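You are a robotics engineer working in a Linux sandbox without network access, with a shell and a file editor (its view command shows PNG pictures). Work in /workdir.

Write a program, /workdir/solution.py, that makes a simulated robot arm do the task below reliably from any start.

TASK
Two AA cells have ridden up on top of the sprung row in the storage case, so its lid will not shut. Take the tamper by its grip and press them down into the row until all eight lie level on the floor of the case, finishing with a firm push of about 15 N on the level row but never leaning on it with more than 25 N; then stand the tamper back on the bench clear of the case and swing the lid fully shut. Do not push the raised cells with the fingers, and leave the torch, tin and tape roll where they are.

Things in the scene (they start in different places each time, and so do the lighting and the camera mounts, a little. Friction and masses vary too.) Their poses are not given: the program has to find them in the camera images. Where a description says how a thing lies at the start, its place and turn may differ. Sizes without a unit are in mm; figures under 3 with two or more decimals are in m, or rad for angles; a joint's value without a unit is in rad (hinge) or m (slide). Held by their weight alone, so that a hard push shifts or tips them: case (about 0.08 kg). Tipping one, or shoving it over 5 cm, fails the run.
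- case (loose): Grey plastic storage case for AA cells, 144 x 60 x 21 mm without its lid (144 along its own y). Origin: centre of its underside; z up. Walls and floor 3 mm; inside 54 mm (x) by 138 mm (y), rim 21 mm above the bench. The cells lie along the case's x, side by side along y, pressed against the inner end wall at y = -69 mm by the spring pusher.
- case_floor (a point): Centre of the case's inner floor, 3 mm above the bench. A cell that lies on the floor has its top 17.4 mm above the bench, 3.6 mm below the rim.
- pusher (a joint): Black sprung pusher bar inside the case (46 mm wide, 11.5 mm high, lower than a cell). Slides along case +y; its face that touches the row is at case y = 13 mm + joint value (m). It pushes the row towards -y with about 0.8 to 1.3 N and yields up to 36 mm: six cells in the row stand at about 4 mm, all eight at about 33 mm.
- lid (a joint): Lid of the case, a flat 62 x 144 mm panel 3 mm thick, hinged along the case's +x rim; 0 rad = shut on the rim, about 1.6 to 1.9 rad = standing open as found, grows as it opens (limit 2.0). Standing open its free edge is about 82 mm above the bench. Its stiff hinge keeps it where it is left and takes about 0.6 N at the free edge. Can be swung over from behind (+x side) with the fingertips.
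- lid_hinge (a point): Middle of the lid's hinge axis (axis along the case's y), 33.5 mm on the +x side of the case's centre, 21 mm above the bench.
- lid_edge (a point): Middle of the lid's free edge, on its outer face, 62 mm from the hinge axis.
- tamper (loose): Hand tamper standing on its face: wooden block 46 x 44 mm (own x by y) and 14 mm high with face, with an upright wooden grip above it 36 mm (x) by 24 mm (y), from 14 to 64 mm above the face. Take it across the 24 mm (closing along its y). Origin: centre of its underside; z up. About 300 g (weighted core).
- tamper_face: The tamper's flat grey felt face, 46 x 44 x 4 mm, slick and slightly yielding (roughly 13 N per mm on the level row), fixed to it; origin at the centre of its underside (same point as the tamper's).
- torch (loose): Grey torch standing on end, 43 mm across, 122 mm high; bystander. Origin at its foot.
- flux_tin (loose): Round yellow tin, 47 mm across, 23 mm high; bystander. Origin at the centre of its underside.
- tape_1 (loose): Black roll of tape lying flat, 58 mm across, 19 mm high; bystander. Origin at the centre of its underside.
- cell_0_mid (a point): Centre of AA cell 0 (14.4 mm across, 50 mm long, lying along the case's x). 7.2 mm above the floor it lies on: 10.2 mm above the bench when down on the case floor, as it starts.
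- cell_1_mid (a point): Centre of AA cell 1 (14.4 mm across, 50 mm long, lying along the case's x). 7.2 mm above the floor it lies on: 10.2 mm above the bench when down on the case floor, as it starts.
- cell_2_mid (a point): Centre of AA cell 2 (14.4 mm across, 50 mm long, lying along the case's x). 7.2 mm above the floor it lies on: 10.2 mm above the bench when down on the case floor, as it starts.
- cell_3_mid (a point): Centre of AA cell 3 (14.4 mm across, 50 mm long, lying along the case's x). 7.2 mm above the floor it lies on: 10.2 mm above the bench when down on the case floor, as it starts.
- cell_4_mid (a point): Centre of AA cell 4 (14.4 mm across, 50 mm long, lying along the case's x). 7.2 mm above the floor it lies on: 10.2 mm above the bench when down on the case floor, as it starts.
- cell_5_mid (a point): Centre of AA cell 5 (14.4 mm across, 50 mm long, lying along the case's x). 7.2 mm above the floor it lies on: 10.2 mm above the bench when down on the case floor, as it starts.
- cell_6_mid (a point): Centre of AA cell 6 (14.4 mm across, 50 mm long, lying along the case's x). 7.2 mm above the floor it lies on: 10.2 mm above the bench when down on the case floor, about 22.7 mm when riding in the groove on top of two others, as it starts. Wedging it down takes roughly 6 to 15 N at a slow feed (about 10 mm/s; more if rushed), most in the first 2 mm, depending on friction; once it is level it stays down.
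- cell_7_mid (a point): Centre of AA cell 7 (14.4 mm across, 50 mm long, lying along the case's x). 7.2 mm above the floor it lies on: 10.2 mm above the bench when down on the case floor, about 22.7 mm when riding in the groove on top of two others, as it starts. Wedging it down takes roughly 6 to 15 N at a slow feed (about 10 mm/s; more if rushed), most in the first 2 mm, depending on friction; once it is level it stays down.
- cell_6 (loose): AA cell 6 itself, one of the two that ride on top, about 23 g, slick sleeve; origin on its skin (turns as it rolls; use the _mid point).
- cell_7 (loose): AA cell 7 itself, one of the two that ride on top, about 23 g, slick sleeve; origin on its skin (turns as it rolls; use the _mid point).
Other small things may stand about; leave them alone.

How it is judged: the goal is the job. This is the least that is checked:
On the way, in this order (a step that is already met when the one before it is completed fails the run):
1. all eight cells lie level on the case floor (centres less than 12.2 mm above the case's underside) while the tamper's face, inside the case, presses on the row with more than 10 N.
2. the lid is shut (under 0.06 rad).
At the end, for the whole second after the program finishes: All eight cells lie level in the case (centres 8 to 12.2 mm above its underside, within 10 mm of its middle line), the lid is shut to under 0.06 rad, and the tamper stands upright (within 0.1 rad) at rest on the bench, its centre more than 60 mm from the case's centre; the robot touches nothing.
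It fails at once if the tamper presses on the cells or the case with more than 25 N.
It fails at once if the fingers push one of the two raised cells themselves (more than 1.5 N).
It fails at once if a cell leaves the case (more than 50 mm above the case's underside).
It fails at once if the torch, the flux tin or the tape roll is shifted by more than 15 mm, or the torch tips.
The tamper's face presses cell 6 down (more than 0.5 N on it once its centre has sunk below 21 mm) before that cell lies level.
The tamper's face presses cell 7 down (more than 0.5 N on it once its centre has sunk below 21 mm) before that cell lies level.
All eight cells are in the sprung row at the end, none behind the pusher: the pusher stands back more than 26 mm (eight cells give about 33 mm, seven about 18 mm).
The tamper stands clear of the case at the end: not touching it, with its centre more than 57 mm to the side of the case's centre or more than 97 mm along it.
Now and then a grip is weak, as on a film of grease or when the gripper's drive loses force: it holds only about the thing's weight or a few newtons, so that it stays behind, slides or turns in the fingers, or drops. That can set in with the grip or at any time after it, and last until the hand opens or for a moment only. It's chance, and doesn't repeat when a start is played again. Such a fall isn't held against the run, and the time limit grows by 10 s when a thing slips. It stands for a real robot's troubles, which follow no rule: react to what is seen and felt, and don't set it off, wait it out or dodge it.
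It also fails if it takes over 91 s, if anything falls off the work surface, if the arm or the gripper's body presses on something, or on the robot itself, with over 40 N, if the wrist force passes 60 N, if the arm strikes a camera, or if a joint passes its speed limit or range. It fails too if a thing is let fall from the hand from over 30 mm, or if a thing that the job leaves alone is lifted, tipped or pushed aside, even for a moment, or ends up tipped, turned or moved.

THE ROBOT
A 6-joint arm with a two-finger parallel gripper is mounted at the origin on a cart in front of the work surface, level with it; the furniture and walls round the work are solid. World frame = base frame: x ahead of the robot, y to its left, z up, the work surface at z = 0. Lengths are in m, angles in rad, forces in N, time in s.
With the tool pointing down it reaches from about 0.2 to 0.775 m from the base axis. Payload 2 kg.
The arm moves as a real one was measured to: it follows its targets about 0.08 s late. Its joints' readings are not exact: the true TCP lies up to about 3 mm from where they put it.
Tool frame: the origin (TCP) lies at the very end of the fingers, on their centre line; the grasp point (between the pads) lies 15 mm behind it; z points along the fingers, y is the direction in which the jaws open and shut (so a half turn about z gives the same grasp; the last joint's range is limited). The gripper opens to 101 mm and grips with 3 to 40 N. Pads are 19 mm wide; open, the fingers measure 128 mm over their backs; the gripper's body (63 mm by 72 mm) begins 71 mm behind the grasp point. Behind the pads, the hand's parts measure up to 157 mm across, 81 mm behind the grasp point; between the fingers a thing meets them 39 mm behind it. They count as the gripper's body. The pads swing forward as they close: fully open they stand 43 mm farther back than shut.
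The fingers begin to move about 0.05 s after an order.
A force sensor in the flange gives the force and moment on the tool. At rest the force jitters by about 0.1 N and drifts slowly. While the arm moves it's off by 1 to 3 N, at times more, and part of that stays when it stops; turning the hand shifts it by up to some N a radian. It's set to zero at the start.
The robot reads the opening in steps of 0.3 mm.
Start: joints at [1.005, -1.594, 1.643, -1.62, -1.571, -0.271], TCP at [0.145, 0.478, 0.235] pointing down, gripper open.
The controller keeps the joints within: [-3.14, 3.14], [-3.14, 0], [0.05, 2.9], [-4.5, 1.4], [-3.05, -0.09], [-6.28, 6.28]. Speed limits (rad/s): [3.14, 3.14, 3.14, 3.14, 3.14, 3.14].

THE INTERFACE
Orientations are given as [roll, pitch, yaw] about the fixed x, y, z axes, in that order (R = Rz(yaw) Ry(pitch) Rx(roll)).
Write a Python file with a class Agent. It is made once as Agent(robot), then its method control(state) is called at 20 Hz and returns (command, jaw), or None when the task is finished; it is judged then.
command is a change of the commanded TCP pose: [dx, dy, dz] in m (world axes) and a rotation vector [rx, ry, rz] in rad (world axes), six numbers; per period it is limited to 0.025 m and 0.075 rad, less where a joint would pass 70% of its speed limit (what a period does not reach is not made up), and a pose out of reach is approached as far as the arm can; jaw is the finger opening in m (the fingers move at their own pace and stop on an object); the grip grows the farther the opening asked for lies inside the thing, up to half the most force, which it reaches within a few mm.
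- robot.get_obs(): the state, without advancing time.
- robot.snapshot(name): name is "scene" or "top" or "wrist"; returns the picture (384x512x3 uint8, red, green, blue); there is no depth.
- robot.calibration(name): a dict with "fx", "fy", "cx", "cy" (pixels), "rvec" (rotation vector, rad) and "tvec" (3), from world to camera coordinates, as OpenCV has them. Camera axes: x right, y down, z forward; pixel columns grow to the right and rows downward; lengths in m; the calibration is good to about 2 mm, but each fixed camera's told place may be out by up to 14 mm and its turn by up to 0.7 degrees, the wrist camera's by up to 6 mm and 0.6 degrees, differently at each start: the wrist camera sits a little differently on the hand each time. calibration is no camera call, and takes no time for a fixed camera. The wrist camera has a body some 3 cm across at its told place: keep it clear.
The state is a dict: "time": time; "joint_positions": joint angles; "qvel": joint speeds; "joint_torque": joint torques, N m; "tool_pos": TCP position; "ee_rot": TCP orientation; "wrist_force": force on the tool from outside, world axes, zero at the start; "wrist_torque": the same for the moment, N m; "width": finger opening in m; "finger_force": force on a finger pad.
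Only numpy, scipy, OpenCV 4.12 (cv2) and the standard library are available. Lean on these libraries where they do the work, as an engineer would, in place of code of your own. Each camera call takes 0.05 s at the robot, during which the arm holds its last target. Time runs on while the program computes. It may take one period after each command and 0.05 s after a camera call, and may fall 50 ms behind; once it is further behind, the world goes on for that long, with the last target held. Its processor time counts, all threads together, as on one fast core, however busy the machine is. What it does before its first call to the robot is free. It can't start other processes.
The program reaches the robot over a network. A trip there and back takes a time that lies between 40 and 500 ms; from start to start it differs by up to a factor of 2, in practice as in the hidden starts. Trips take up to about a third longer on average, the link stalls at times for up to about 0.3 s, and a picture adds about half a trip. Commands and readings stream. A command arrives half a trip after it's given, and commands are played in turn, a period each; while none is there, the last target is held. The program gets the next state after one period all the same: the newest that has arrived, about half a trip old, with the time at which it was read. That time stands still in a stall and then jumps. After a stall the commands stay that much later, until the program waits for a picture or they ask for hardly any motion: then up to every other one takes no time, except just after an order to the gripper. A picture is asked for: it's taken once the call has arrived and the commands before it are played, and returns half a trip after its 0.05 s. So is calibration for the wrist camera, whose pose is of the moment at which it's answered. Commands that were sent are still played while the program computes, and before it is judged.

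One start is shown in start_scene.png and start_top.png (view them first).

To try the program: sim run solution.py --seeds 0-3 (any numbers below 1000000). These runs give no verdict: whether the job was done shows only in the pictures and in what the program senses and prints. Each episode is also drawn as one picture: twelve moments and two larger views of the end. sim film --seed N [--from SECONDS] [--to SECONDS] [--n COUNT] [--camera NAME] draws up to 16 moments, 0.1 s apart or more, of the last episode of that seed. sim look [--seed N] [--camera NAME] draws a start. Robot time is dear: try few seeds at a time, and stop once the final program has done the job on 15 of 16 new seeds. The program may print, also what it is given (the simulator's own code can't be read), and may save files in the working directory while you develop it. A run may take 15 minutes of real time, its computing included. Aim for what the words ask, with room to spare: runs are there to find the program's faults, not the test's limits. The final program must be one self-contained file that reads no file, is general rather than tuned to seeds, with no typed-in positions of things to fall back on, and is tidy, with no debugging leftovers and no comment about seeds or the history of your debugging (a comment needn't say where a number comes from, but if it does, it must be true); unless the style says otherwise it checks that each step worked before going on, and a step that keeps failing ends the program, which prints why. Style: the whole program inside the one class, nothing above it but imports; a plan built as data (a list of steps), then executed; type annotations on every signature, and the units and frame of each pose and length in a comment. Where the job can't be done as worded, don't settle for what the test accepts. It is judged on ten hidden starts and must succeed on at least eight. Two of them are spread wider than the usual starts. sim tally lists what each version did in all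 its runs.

View /workdir/start_scene.png

View /workdir/start_top.png

```bash
cd /workdir; ls -la; sim --help; sim run --help; sim look --help; sim film --help; nproc; python3 -V
```

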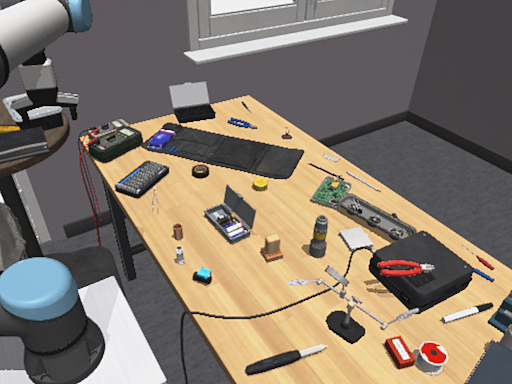

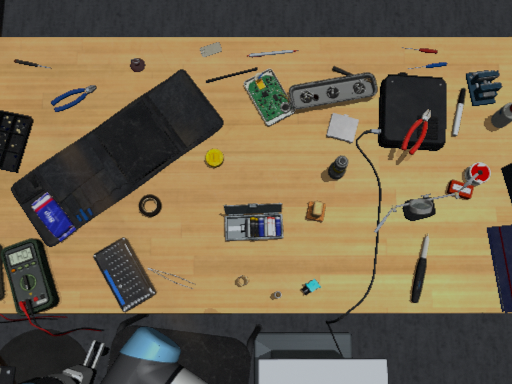

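```text
total 572
drwxr-xr-x  3 agent agent   4096 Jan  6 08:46 .
drwxr-xr-x 23 root  root    4096 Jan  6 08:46 ..
drwxr-xr-x  2 agent agent   4096 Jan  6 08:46 pics
-rw-r--r--  1 agent agent 300555 Jan  1  1970 start_scene.png
-rw-r--r--  1 agent agent 269295 Jan  1  1970 start_top.png
usage: sim [-h] {run,look,film,tally} ...

positional arguments:
  {run,look,film,tally}

options:
  -h, --help            show this help message and exit
usage: sim run [-h] [--seeds SEEDS] [--film] program

positional arguments:
  program

options:
  -h, --help     show this help message and exit
  --seeds SEEDS
  --film
usage: sim look [-h] [--seed SEED] [--camera CAMERA]

options:
  -h, --help       show this help message and exit
  --seed SEED
  --camera CAMERA
usage: sim film [-h] [--seed SEED] [--from START] [--to STOP] [--n N]
                [--camera CAMERA]

options:
  -h, --help       show this help message and exit
  --seed SEED
  --from START
  --to STOP
  --n N
  --camera CAMERA
4
Python 3.13.15
```

```bash
cd /workdir; for s in 0 1 2 3 4 5; do sim look --seed $s --camera top; done; sim look --seed 0 --camera wrist; sim look --seed 1; ls pics; sim tally; python3 -c "import cv2,scipy,numpy;print(cv2.__version__,scipy.__version__,numpy.__version__)"; pip list 2>/dev/null
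```

```text
picture: /workdir/pics/look_1.png
picture: /workdir/pics/look_2.png
picture: /workdir/pics/look_3.png
picture: /workdir/pics/look_4.png
picture: /workdir/pics/look_5.png
picture: /workdir/pics/look_6.png
picture: /workdir/pics/look_7.png
picture: /workdir/pics/look_8.png
look_1.png
look_2.png
look_3.png
look_4.png
look_5.png
look_6.png
look_7.png
look_8.png
no runs yet
4.12.0 1.16.1 2.3.5
```

```bash
cd /workdir; python3 -c "
import cv2,numpy as np
ims=[cv2.imread(f'pics/look_{i}.png') for i in range(1,9)]
print([i.shape for i in ims])
ims=[cv2.resize(i,(768,576)) for i in ims]
cv2.imwrite('m.png',np.vstack([np.hstack(ims[i:i+2]) for i in (0,2,4)]))
cv2.imwrite('m2.png',np.hstack(ims[6:]))
"
```

View /workdir/m.png

View /workdir/m2.png

```text
[(384, 512, 3), (384, 512, 3), (384, 512, 3), (384, 512, 3), (384, 512, 3), (384, 512, 3), (384, 512, 3), (384, 512, 3)]
```

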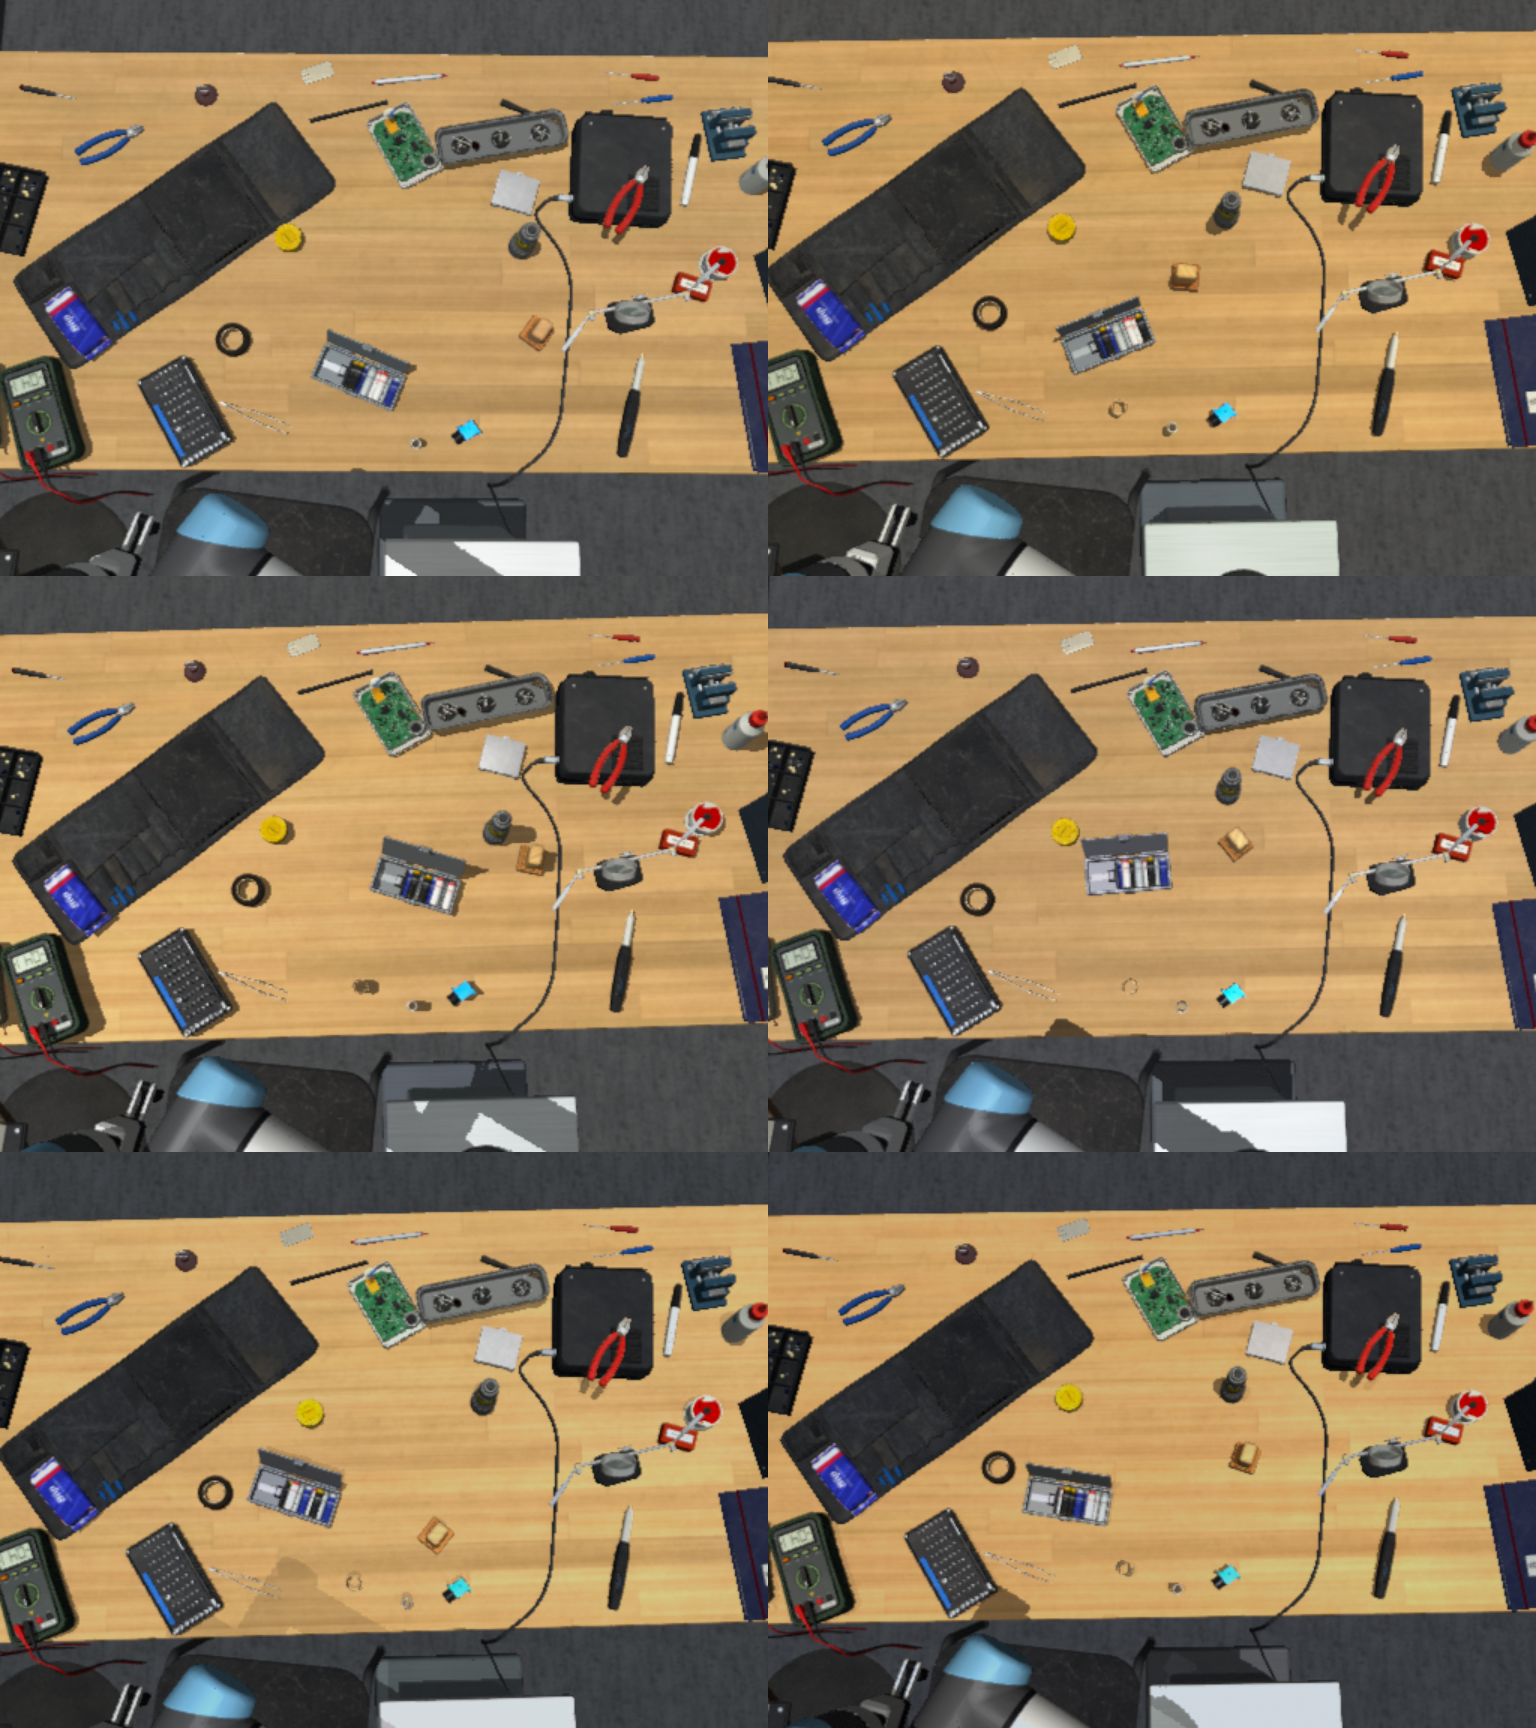

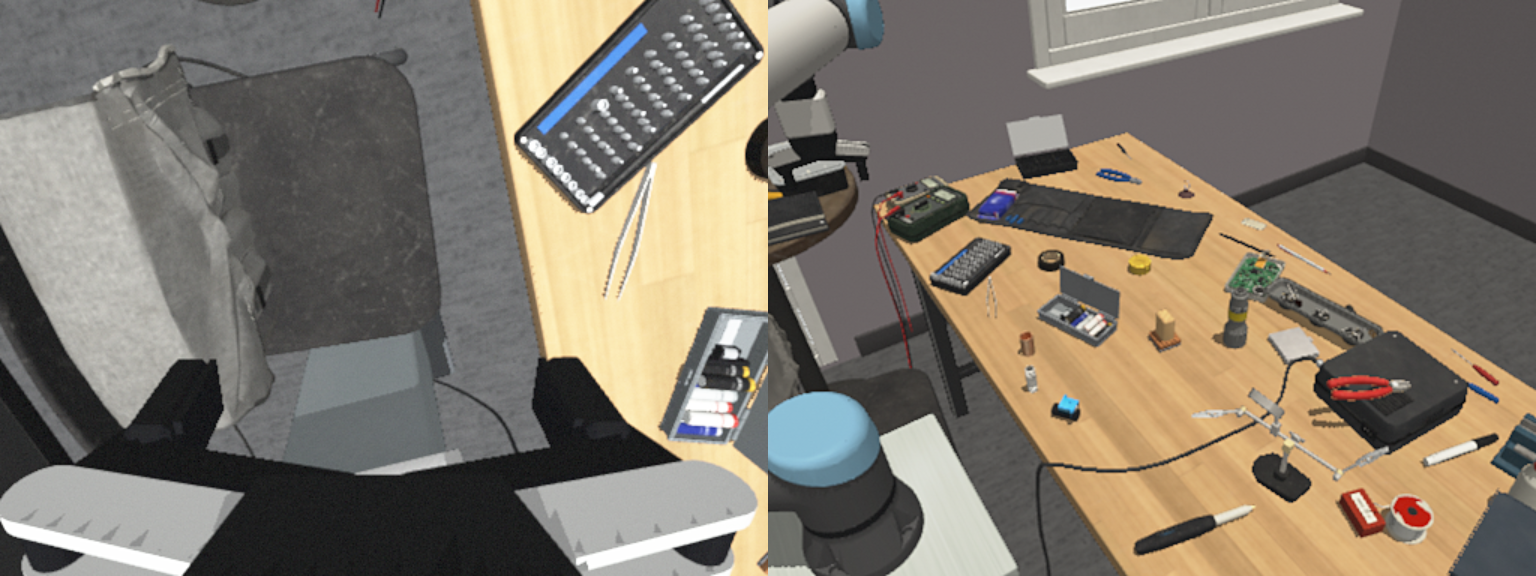

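```bash
cd /workdir; mkdir -p d; cat > probe.py <<'E'
import numpy as np, cv2, pickle, time
from scipy.spatial.transform import Rotation as R
class Agent:
    def __init__(s, robot):
        s.r=robot; s.g=s.run(); s.log=[]; s.jaw=0.101
        s.tag=str(int(time.time()*10)%100000)
    def control(s, st):
        s.st=st
        return next(s.g,None)
    def snap(s,n):
        t=s.r.get_obs()['time']
        im=s.r.snapshot(n); t1=s.r.get_obs()['time']; c=s.r.calibration(n); o=s.r.get_obs()
        s.log.append((n,im,c,o)); print(n,t,t1,o['time'],c,o['tool_pos'],o['ee_rot'],o['width'])
        pickle.dump(s.log,open(f'd/p{s.tag}.pkl','wb'))
    def move(s,p,yaw,T):
        Rt=R.from_euler('xyz',[np.pi,0,yaw]); n=int(T*20)
        dp=np.array(p)-s.p; dr=(Rt*s.R.inv()).as_rotvec()
        u=np.linspace(0,1,n+1); u=u*u*(3-2*u)
        for d in np.diff(u): yield np.r_[dp*d,dr*d],s.jaw
        s.p=np.array(p); s.R=Rt
        for i in range(12): yield np.zeros(6),s.jaw
    def run(s):
        print(s.tag,s.st)
        s.p=np.array(s.st['tool_pos']); s.R=R.from_euler('xyz',s.st['ee_rot'])
        for n in ('top','scene','wrist'): s.snap(n)
        y=s.st['ee_rot'][2]
        yield from s.move([0.45,0.1,0.235],y,2.5); s.snap('wrist');print(s.st)
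        yield from s.move([0.45,0.1,0.15],np.pi/2,2.5); s.snap('wrist');print(s.st)
        for j in (0.06,0.024,0.0):
            s.jaw=j
            for i in range(25):
                yield np.zeros(6),s.jaw
                if i%3==0: print(s.st['time'],s.st['width'],s.st['tool_pos'],s.st['finger_force'])
            s.snap('wrist'); s.snap('scene')
E
sim run probe.py --seeds 0
```

```text
seed 0: ran (14.02 s)
  peaks (forces smoothed over 0.04 s; joint_speed as a share of its limit): {'wrist_N': 0.55, 'joint_speed': 0.23}
  printed:
    54607 {'time': 0.0, 'joint_positions': array([ 1.0047  , -1.5939  ,  1.6434  , -1.6203  , -1.5708  , -0.271308]), 'qvel': array([ 6.96720555e-04, -4.57287927e-04, -1.65277665e-03, -3.59638202e-04,
           -1.60037511e-03,  5.29106735e-05]), 'joint_torque': array([ 3.61599224e-02, -2.15455043e+01, -2.25006603e+01, -2.44094952e+00,
           -6.23159495e-03,  1.72683051e-02]), 'tool_pos': array([0.14526211, 0.47842686, 0.23499387]), 'ee_rot': array([ 3.14158813e+00, -2.55445470e-06,  1.27600800e+00]), 'wrist_force': array([0., 0., 0.]), 'wrist_torque': array([-8.06386705e-05, -1.13461186e-03,  6.86338511e-04]), 'finger_force': 0.0, 'width': 0.10082}
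    top 0.0 0.1417 0.1417 {'fx': 535.7116347248877, 'fy': 535.7116347248877, 'cx': 261.22838947957683, 'cy': 195.69112019565165, 'rvec': array([ 2.12690971, -2.13318484,  0.19032783]), 'tvec': array([0.15145477, 0.55940294, 1.29693656])} [0.14526211 0.47842686 0.23499387] [ 3.14158813e+00 -2.55450898e-06  1.27599600e+00] 0.10082
    scene 0.1417 0.375 0.375 {'fx': 420.5248010456556, 'fy': 420.5248010456556, 'cx': 249.95667734660645, 'cy': 194.91140053383563, 'rvec': array([ 2.14670661, -0.69029378,  0.29212284]), 'tvec': array([-0.35938208,  0.32024842,  0.88958227])} [0.14526211 0.47842686 0.23499387] [ 3.14158813e+00 -2.55450898e-06  1.27599600e+00] 0.10082
    wrist 0.375 0.5583 0.65 {'fx': 316.40933875408246, 'fy': 316.40933875408246, 'cx': 251.9530515556803, 'cy': 184.857760356797, 'rvec': array([-2.72093022,  0.40523922,  0.08094354]), 'tvec': array([-0.00178689,  0.38530862,  0.60442264])} [0.14526211 0.47842686 0.23499387] [ 3.14158813e+00 -2.55450898e-06  1.27599600e+00] 0.10082
    wrist 3.7667 3.9833 4.0667 {'fx': 316.40933875408246, 'fy': 316.40933875408246, 'cx': 251.9530515556803, 'cy': 184.857760356797, 'rvec': array([-2.72092875,  0.40523755,  0.08095016]), 'tvec': array([-0.40357735,  0.13301268,  0.49962413])} [0.45000247 0.1000042  0.23500011] [ 3.14159087e+00 -8.92506782e-06  1.27600800e+00] 0.10082
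    {'time': 3.7667, 'joint_positions': array([-0.076272, -1.690092,  1.732152, -1.61286 , -1.5708  , -1.35228 ]), 'qvel': array([-1.41264779e-03,  5.43214617e-04, -3.05131859e-05, -6.16811552e-04,
            9.77546867e-04, -1.17788374e-04]), 'joint_torque': array([ 1.20052944e-02, -1.74009208e+01, -2.25002798e+01, -2.42748345e+00,
            6.55978779e-02,  6.41060077e-03]), 'tool_pos': array([0.45000217, 0.10000021, 0.23500011]), 'ee_rot': array([3.14158827e+00, 2.78957406e-06, 1.27600800e+00]), 'wrist_force': array([-0.84169562,  0.51620899, -0.21786954]), 'wrist_torque': array([0.02536264, 0.03270205, 0.00290839]), 'finger_force': 0.0, 'width': 0.10082}
    wrist 7.1583 7.4 7.4917 {'fx': 316.40933875408246, 'fy': 316.40933875408246, 'cx': 251.9530515556803, 'cy': 184.857760356797, 'rvec': array([-2.74776732e+00,  1.24391255e-03,  3.54878275e-04]), 'tvec': array([-0.45216523,  0.04891925,  0.37263806])} [0.44999626 0.10000066 0.14999622] [-3.14158407e+00  3.02811176e-06  1.57078800e+00] 0.10082
    {'time': 7.1583, 'joint_positions': array([-0.076272, -1.658412,  1.92396 , -1.836336, -1.5708  , -1.647072]), 'qvel': array([ 2.75145770e-05, -7.76403980e-04, -3.19564682e-04,  2.14674317e-03,
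            6.54350500e-04,  7.51118680e-04]), 'joint_torque': array([-2.76109434e-02, -1.81487456e+01, -2.18126105e+01, -2.38558152e+00,
           -1.06217455e-02, -3.84292683e-02]), 'tool_pos': array([0.44999626, 0.10000066, 0.14999622]), 'ee_rot': array([-3.14158407e+00,  3.02800877e-06,  1.57080000e+00]), 'wrist_force': array([-2.06227186,  0.76877344,  0.22889943]), 'wrist_torque': array([0.02522065, 0.07090637, 0.01271784]), 'finger_force': 0.0, 'width': 0.10082}
    7.5417 0.10082 [0.44999656 0.10000465 0.14999622] 0.0
    7.6917 0.098264 [0.45000562 0.09999994 0.15000845] 0.0
    7.825 0.08662 [0.44999626 0.10000066 0.14999622] 0.0
    7.9833 0.06560400000000001 [0.4499961  0.10000067 0.14999093] 0.0
    8.1417 0.059924000000000005 [0.45000148 0.10000026 0.15000196] 0.0
    8.2833 0.059924000000000005 [0.44999656 0.10000465 0.14999622] 0.0
    8.4417 0.059924000000000005 [0.45000145 0.09999496 0.14999742] 0.0
    8.5917 0.059924000000000005 [0.45000148 0.10000026 0.15000196] 0.0
    8.725 0.059924000000000005 [0.45000148 0.10000026 0.15000196] 0.0
    wrist 8.725 8.9583 9.05 {'fx': 316.40933875408246, 'fy': 316.40933875408246, 'cx': 251.9530515556803, 'cy': 184.857760356797, 'rvec': array([-2.74776727e+00,  1.24410847e-03,  3.54897162e-04]), 'tvec': array([-0.45216526,  0.04891925,  0.37263807])} [0.44999626 0.10000066 0.14999622] [-3.14158407e+00  3.02811176e-06  1.57078800e+00] 0.059924000000000005
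    scene 9.05 9.225 9.225 {'fx': 420.5248010456556, 'fy': 420.5248010456556, 'cx': 249.95667734660645, 'cy': 194.91140053383563, 'rvec': array([ 2.14670661, -0.69029378,  0.29212284]), 'tvec': array([-0.35938208,  0.32024842,  0.88958227])} [0.45000025 0.10000036 0.14999742] [3.14158927e+00 3.94238897e-06 1.57078800e+00] 0.059924000000000005
    9.2833 0.059924000000000005 [0.44999626 0.10000066 0.14999622] 0.0
    9.4333 0.052824 [0.45000577 0.10000395 0.15000316] 0.0
    9.575 0.034932000000000005 [0.44999626 0.10000066 0.14999622] 0.0
    9.7333 0.02414 [0.44999626 0.10000066 0.14999622] 0.0
    9.8833 0.023856000000000002 [0.44999776 0.09999925 0.14999622] 0.0
    10.0167 0.023856000000000002 [0.44999626 0.10000066 0.14999622] 0.0
    10.1833 0.023856000000000002 [0.45000148 0.10000026 0.15000196] 0.0
    10.325 0.023856000000000002 [0.44999626 0.10000066 0.14999622] 0.0
    10.475 0.023856000000000002 [0.44999626 0.10000066 0.14999622] 0.0
    wrist 10.475 10.6833 10.775 {'fx': 316.40933875408246, 'fy': 316.40933875408246, 'cx': 251.9530515556803, 'cy': 184.857760356797, 'rvec': array([-2.74776709e+00,  1.24378755e-03,  3.55161624e-04]), 'tvec': array([-0.45216522,  0.04891907,  0.37263803])} [0.44999626 0.10000066 0.14999622] [-3.14158407e+00  3.02811176e-06  1.57078800e+00] 0.023856000000000002
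    scene 10.775 10.9333 10.9333 {'fx': 420.5248010456556, 'fy': 420.5248010456556, 'cx': 249.95667734660645, 'cy': 194.91140053383563, 'rvec': array([ 2.14670661, -0.69029378,  0.29212284]), 'tvec': array([-0.35938208,  0.32024842,  0.88958227])} [0.44999626 0.10000066 0.14999622] [-3.14158407e+00  3.02811176e-06  1.57078800e+00] 0.023856000000000002
    11.0 0.023856000000000002 [0.44999626 0.10000066 0.14999622] 0.0
    11.15 0.017892 [0.45000148 0.10000026 0.15000196] 0.0
    11.2833 0.001136 [0.44999656 0.10000465 0.14999622] 0.0
    11.4417 -0.0 [0.44999656 0.10000465 0.14999622] 0.0
    11.5833 -0.0 [0.45000148 0.10000026 0.15000196] 0.0
    11.75 -0.0 [0.44999626 0.10000066 0.14999622] 0.0
    11.9 -0.0 [0.45000148 0.10000026 0.15000196] 0.0
    12.0417 -0.0 [0.45000148 0.10000026 0.15000196] 0.0
    12.175 -0.0 [0.45000025 0.10000036 0.14999742] 0.0
    wrist 12.175 12.4 12.5 {'fx': 316.40933875408246, 'fy': 316.40933875408246, 'cx': 251.9530515556803, 'cy': 184.857760356797, 'rvec': array([-2.74776732e+00,  1.24398221e-03,  3.54981200e-04]), 'tvec': array([-0.45216525,  0.04891924,  0.37263806])} [0.44999626 0.10000066 0.14999622] [-3.14158407e+00  3.02811176e-06  1.57078800e+00] -0.0
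    scene 12.5 12.675 12.675 {'fx': 420.5248010456556, 'fy': 420.5248010456556, 'cx': 249.95667734660645, 'cy': 194.91140053383563, 'rvec': array([ 2.14670661, -0.69029378,  0.29212284]), 'tvec': array([-0.35938208,  0.32024842,  0.88958227])} [0.44999626 0.10000066 0.14999622] [-3.14158407e+00  3.02811176e-06  1.57078800e+00] -0.0
seed 0 drawn, picture: /workdir/pics/film_1_0.png
1 run
```

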